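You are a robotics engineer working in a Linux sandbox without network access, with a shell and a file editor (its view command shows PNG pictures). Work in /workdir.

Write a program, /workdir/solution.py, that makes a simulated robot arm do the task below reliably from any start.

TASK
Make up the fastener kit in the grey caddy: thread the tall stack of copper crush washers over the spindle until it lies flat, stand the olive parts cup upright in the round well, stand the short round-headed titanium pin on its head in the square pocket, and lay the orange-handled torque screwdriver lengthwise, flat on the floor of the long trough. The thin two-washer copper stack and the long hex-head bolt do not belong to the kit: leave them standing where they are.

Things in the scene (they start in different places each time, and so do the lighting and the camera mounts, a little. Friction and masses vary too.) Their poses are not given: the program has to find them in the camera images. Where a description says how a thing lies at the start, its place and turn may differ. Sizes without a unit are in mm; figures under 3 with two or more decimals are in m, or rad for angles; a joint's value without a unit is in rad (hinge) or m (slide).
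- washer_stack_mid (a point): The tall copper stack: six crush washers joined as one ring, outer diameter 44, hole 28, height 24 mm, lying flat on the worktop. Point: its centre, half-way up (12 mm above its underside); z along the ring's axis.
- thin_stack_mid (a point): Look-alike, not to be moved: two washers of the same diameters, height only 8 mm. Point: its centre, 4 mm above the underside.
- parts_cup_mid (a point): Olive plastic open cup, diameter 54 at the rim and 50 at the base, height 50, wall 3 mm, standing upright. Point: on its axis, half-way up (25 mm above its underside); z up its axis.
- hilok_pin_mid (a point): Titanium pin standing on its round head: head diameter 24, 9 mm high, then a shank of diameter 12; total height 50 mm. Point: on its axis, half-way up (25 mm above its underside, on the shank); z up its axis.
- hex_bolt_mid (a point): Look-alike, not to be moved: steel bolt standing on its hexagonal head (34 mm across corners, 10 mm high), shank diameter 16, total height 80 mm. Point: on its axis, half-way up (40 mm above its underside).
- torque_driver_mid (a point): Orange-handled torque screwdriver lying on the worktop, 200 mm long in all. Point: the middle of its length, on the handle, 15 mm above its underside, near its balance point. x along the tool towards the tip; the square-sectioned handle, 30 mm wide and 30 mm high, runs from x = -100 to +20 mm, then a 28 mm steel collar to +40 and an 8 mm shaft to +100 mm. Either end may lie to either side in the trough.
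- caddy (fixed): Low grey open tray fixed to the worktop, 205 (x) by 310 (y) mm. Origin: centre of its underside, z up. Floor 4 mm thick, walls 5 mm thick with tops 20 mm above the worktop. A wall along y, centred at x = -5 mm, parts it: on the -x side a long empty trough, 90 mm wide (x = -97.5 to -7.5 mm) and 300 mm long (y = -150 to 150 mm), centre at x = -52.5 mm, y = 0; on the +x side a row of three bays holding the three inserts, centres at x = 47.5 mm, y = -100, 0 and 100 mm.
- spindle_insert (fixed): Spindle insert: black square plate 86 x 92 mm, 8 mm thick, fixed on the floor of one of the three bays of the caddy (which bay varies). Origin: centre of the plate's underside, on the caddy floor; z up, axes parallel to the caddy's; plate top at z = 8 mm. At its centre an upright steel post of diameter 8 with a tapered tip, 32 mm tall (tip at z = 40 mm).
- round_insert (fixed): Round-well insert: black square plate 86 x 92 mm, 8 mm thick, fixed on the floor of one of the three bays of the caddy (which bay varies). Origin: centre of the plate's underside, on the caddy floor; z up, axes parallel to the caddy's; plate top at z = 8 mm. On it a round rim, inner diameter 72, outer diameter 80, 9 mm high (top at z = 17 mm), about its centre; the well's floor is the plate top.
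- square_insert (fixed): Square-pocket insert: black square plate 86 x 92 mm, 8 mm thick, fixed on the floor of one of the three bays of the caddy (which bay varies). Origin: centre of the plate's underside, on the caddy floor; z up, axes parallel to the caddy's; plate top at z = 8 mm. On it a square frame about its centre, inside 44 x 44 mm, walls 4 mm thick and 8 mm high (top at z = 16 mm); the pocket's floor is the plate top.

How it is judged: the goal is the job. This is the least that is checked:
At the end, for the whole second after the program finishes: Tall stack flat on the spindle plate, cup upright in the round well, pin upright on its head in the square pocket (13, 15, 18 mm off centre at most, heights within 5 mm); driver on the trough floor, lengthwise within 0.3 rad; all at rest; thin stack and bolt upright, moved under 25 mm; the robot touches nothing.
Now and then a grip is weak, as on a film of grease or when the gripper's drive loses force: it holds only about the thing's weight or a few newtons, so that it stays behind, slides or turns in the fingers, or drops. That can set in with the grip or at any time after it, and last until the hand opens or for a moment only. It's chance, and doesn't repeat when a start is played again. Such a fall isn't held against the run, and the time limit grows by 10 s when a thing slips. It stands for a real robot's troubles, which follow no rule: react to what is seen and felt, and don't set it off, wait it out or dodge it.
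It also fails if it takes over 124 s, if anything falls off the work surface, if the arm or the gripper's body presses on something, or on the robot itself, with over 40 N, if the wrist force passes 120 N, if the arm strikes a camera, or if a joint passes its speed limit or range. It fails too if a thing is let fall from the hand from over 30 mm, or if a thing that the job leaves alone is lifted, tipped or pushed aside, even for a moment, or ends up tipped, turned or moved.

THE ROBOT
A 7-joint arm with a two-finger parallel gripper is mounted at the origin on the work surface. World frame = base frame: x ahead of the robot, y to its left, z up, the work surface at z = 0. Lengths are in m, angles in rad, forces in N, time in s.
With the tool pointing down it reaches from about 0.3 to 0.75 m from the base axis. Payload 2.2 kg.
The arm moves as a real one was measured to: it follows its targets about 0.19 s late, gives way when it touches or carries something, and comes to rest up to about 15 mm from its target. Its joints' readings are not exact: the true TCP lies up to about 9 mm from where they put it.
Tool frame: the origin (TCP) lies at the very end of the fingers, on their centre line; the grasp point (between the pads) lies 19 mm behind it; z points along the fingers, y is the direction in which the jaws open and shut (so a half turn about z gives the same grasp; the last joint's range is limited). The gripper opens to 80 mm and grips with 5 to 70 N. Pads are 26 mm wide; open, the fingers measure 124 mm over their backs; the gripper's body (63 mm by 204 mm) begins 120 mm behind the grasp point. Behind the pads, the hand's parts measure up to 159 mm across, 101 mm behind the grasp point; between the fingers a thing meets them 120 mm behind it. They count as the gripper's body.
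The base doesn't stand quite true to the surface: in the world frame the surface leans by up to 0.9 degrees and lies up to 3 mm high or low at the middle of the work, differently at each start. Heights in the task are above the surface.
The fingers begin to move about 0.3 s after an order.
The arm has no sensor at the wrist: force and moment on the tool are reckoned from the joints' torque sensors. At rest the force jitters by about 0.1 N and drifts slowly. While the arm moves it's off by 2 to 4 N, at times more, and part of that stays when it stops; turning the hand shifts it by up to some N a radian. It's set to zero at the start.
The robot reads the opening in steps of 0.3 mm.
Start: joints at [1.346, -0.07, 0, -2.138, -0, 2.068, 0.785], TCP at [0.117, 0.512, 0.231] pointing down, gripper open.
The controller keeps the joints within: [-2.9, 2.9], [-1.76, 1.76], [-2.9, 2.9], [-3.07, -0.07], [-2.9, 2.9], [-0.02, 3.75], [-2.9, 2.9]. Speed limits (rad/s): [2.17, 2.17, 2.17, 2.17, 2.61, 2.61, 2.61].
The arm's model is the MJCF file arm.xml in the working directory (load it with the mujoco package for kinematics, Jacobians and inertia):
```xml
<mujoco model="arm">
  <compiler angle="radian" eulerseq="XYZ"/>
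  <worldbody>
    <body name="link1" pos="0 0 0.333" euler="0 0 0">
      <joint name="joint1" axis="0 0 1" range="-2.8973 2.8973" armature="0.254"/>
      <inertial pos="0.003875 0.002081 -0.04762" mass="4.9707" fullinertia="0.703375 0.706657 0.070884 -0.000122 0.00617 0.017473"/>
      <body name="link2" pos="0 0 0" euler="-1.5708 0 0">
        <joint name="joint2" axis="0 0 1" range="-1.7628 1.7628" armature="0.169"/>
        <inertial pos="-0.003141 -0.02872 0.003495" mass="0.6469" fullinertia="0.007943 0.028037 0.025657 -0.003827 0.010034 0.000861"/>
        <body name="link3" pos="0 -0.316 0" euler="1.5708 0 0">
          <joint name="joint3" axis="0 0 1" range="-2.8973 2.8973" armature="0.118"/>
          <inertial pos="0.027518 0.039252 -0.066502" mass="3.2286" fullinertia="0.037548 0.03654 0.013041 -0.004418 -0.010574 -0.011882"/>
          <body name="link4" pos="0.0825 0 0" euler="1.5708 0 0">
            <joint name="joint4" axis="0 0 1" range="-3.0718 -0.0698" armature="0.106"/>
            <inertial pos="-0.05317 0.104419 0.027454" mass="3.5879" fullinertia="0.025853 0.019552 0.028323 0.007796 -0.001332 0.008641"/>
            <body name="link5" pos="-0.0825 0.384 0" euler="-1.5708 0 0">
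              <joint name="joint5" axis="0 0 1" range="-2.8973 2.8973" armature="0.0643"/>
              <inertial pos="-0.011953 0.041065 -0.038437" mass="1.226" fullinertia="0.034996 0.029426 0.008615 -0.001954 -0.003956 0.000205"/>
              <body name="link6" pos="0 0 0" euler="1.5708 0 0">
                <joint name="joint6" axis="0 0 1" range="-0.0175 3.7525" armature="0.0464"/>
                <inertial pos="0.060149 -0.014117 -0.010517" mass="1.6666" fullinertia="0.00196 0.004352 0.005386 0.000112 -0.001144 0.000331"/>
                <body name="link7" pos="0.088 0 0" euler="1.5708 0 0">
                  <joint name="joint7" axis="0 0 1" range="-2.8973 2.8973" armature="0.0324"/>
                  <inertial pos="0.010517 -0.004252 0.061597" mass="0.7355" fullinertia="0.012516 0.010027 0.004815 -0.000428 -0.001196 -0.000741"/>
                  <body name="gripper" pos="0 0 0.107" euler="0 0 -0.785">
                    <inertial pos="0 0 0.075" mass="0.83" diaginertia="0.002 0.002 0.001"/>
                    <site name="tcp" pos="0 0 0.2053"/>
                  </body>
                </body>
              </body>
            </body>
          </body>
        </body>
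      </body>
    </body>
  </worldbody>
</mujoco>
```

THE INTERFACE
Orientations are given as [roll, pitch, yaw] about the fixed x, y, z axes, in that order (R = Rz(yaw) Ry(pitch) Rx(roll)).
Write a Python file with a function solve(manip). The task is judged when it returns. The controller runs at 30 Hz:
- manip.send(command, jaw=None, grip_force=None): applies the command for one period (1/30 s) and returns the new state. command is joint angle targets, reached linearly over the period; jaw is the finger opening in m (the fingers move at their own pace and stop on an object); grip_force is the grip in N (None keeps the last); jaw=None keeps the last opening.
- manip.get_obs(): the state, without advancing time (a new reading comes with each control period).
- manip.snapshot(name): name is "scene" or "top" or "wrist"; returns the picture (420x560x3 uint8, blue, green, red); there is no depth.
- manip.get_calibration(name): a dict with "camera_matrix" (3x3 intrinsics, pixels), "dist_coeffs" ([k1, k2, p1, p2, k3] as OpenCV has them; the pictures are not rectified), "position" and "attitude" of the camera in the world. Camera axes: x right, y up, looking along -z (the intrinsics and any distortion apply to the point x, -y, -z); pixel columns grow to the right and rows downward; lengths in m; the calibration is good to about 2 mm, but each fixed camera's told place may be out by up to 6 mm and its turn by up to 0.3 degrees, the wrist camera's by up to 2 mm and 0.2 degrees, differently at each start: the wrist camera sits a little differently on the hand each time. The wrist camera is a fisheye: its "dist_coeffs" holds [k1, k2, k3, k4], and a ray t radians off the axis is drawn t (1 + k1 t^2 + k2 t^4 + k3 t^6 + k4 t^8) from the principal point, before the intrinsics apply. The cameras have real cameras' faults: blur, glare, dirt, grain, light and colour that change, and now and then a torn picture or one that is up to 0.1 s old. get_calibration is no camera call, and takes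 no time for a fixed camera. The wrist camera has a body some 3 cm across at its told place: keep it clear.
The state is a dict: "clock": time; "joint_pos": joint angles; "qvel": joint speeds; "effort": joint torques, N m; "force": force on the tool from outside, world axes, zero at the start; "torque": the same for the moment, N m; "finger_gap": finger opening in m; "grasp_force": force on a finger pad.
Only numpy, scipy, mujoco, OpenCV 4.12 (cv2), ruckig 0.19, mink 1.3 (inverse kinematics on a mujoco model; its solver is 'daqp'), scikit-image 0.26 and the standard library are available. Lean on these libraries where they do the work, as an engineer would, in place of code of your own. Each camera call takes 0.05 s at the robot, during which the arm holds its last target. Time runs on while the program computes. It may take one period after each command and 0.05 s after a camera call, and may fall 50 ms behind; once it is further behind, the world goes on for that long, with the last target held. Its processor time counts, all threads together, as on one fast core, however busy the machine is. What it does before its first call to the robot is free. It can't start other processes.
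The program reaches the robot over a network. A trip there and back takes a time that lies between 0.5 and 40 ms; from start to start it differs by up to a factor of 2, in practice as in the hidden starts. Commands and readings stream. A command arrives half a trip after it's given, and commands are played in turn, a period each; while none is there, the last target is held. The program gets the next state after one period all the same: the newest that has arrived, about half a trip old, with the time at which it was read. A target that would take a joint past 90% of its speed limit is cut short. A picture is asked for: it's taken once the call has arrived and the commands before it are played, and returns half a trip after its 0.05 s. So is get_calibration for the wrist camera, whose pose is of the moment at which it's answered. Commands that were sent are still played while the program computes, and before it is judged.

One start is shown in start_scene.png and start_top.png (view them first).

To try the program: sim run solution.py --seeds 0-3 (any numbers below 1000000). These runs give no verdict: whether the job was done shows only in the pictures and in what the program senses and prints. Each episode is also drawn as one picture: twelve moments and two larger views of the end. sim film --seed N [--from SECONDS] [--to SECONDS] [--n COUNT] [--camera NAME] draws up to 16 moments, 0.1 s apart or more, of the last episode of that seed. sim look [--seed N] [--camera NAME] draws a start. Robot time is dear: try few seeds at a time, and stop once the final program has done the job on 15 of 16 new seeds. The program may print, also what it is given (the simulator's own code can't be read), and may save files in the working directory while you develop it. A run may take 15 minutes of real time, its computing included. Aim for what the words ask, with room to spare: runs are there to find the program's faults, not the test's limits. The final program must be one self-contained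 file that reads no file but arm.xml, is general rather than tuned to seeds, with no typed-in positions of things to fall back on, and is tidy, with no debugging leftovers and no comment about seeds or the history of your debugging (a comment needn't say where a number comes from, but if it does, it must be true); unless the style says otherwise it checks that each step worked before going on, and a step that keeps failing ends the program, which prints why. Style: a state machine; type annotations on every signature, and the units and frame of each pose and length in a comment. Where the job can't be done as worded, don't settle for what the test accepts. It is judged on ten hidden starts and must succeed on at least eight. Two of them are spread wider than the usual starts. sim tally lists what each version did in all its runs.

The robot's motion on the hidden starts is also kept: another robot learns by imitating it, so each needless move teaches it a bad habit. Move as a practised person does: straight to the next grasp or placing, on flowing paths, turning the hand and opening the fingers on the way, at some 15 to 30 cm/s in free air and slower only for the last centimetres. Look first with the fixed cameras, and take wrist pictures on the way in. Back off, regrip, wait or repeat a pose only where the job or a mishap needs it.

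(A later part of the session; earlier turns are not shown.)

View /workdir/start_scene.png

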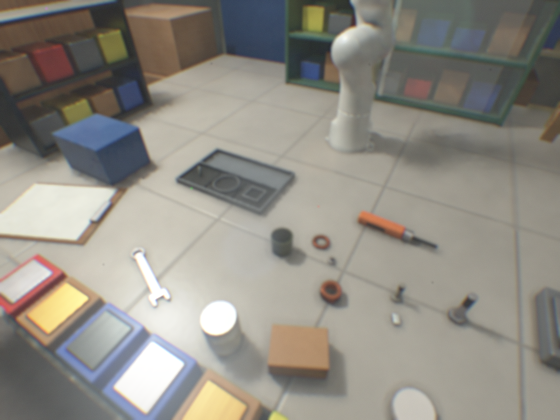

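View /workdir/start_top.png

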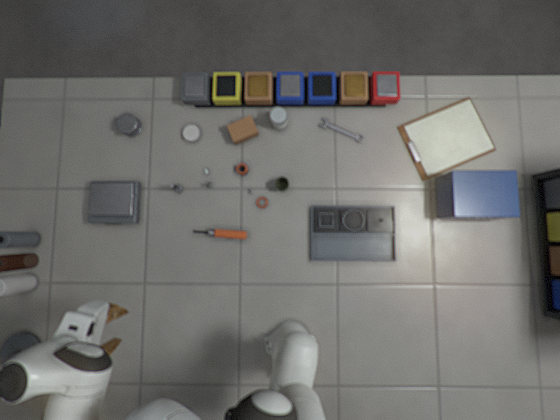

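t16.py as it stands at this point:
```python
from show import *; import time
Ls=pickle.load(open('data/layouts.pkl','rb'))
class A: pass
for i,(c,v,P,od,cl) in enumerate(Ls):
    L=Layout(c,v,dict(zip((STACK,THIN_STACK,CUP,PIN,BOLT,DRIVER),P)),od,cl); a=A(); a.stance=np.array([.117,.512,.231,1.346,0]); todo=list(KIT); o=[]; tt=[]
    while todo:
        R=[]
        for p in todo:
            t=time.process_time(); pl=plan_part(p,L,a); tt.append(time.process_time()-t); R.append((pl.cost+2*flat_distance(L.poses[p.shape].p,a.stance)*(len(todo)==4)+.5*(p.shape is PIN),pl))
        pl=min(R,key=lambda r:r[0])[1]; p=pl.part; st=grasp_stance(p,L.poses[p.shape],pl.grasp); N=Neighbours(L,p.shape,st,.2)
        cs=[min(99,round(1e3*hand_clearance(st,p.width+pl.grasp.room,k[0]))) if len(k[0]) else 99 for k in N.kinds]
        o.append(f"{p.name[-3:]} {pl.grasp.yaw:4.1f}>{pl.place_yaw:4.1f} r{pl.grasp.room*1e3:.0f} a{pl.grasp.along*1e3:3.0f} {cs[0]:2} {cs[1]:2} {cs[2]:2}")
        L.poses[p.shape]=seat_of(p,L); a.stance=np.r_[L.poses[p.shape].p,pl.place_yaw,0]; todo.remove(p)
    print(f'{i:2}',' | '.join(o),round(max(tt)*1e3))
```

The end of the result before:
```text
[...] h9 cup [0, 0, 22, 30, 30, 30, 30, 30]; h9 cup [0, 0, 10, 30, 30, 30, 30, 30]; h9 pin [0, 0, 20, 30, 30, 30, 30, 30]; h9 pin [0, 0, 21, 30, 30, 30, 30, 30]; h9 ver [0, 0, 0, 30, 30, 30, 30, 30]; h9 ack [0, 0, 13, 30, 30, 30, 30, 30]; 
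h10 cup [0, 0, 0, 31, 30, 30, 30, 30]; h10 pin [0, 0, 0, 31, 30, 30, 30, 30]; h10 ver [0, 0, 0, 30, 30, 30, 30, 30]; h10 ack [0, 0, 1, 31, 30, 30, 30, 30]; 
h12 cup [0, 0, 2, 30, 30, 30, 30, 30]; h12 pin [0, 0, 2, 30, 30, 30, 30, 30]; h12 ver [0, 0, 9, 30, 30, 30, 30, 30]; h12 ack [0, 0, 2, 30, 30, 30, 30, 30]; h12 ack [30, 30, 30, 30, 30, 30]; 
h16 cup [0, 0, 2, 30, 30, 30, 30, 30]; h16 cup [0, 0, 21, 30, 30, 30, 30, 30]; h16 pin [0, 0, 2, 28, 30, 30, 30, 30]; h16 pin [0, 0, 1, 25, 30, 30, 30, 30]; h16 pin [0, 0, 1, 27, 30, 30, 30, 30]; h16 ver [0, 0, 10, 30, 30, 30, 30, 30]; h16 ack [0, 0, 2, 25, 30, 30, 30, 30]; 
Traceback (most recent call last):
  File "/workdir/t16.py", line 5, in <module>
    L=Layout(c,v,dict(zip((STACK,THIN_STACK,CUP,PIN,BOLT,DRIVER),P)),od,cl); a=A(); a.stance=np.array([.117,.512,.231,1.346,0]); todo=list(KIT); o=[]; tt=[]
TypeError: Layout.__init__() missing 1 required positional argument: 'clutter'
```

```bash
cd /workdir && sed -i 's/P)),od,cl)/P)),[],od,cl)/' t16.py && python t16.py
```

```text
 0 ack  0.8> 0.9 r24 a  0 29 63 99 | ver  2.1> 1.3 r24 a -4 99 99 99 | pin  0.6> 0.5 r18 a  0 18 22 30 | cup  0.4> 0.3 r24 a  0 72  8 13 52
 1 cup  1.2> 1.1 r24 a  0 83 99 99 | pin  1.3> 1.1 r24 a  0 26 99 58 | ack  1.8> 1.4 r24 a  0 20 33 38 | ver  2.8> 1.8 r24 a -4 99 99 48 35
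 2 cup  0.6> 0.5 r24 a  0 82 30 21 | ack  0.4> 0.2 r24 a  0 51 76 45 | pin  0.2> 0.2 r24 a  0 86 58 99 | ver -0.6>-1.8 r24 a -4 99 99 99 26
 3 cup  1.2> 1.1 r24 a  0 29 53 63 | pin  0.4> 0.5 r24 a  0 99 22 19 | ver -0.3>-1.5 r24 a -4 99 99 99 | ack  0.1>-0.3 r24 a  0 37 40 11 44
 4 cup  1.1> 0.9 r24 a  0 32 73 76 | ack  0.6> 1.0 r24 a  0 31 48 28 | pin  0.1> 0.0 r24 a  0 25 42 58 | ver -0.5>-1.8 r24 a -4 84 99 99 41
 5 pin  1.2> 1.1 r24 a  0 44 83 49 | cup -0.0> 0.0 r24 a  0 65 21 35 | ver -0.5>-1.7 r24 a -4 99 99 99 | ack  0.5> 0.3 r24 a  0 99 76  9 35
 6 ver  1.8> 1.5 r24 a -4 27 99 99 | ack  1.3> 1.1 r24 a  0 56 99 99 | cup -0.2>-0.1 r24 a  0 27 25 61 | pin  0.0> 0.1 r24 a  0 64 35 49 36
 7 ver  0.7> 1.4 r24 a -4 99 99 99 | ack  1.1> 1.0 r24 a  0 95 93 99 | cup -0.1>-0.0 r24 a  0 29 33 70 | pin  0.3> 0.3 r24 a  0 62 23 32 33
 8 ack  1.3> 1.3 r24 a  0 28 75 35 | ver  2.3> 1.7 r24 a -4 56 99 99 | pin  1.6> 1.4 r24 a  0 62 42 99 | cup  0.1> 0.0 r24 a  0 99 34  6 33
 9 ack  1.3> 1.3 r24 a  0 33 37 99 | cup  2.3> 1.9 r24 a  0 95 23 99 | ver  1.9> 1.7 r24 a-36 23 84 99 | pin  1.0> 0.9 r24 a  0 33 23 22 25
10 ver  1.1> 1.4 r24 a -4 99 99 99 | cup  1.4> 1.2 r24 a  0 50 24 33 | ack  0.8> 0.9 r24 a  0 99 99 33 | pin  0.9> 0.8 r24 a  0 79 84 99 22
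11 cup  1.3> 1.2 r24 a  0 52 35 59 | ack  1.1> 0.9 r24 a  0 32 99 99 | pin  0.8> 0.8 r24 a  0 99 99 55 | ver -0.1> 1.3 r24 a -4 99 99 99 19
12 cup  1.3> 1.1 r24 a  0 66 63 87 | pin  0.7> 0.5 r24 a  0 61 49 34 | ver -0.3>-1.7 r24 a -4 29 71 99 | ack -0.9>-0.6 r24 a  0 29 19 22 21
13 ver  1.2> 1.4 r24 a -4 99 99 99 | pin  1.3> 1.1 r24 a  0 36 26 48 | ack  0.2> 0.3 r24 a  0 29 83 62 | cup  0.3> 0.3 r24 a  0 73  8 50 19
14 pin  1.3> 1.2 r24 a  0 28 99 99 | ack  1.0> 1.3 r24 a  0 17 49 20 | cup  0.5> 0.4 r24 a  0 27 20 47 | ver  0.3> 1.7 r24 a-44 15 53 99 21
15 cup  0.2> 0.2 r24 a  0 52 21 99 | ack  0.3> 0.2 r24 a  0 23 87 86 | pin  0.1> 0.2 r24 a  0 99 85 67 | ver  1.6> 1.3 r24 a-44 99 16 99 21
16 ack  1.6> 1.1 r24 a  0 26 60 58 | cup  0.7> 0.6 r24 a  0 27 33 29 | pin  1.0> 0.8 r24 a  0 39 21 26 | ver -0.4>-1.6 r24 a -4 99 88 99 21
17 ack  1.3> 1.1 r24 a  0 51 94 99 | pin  1.0> 0.8 r24 a  0 99 99 64 | cup  1.3> 1.1 r24 a  0 54 16 24 | ver  0.9> 1.5 r24 a 12 57 15 99 18
```

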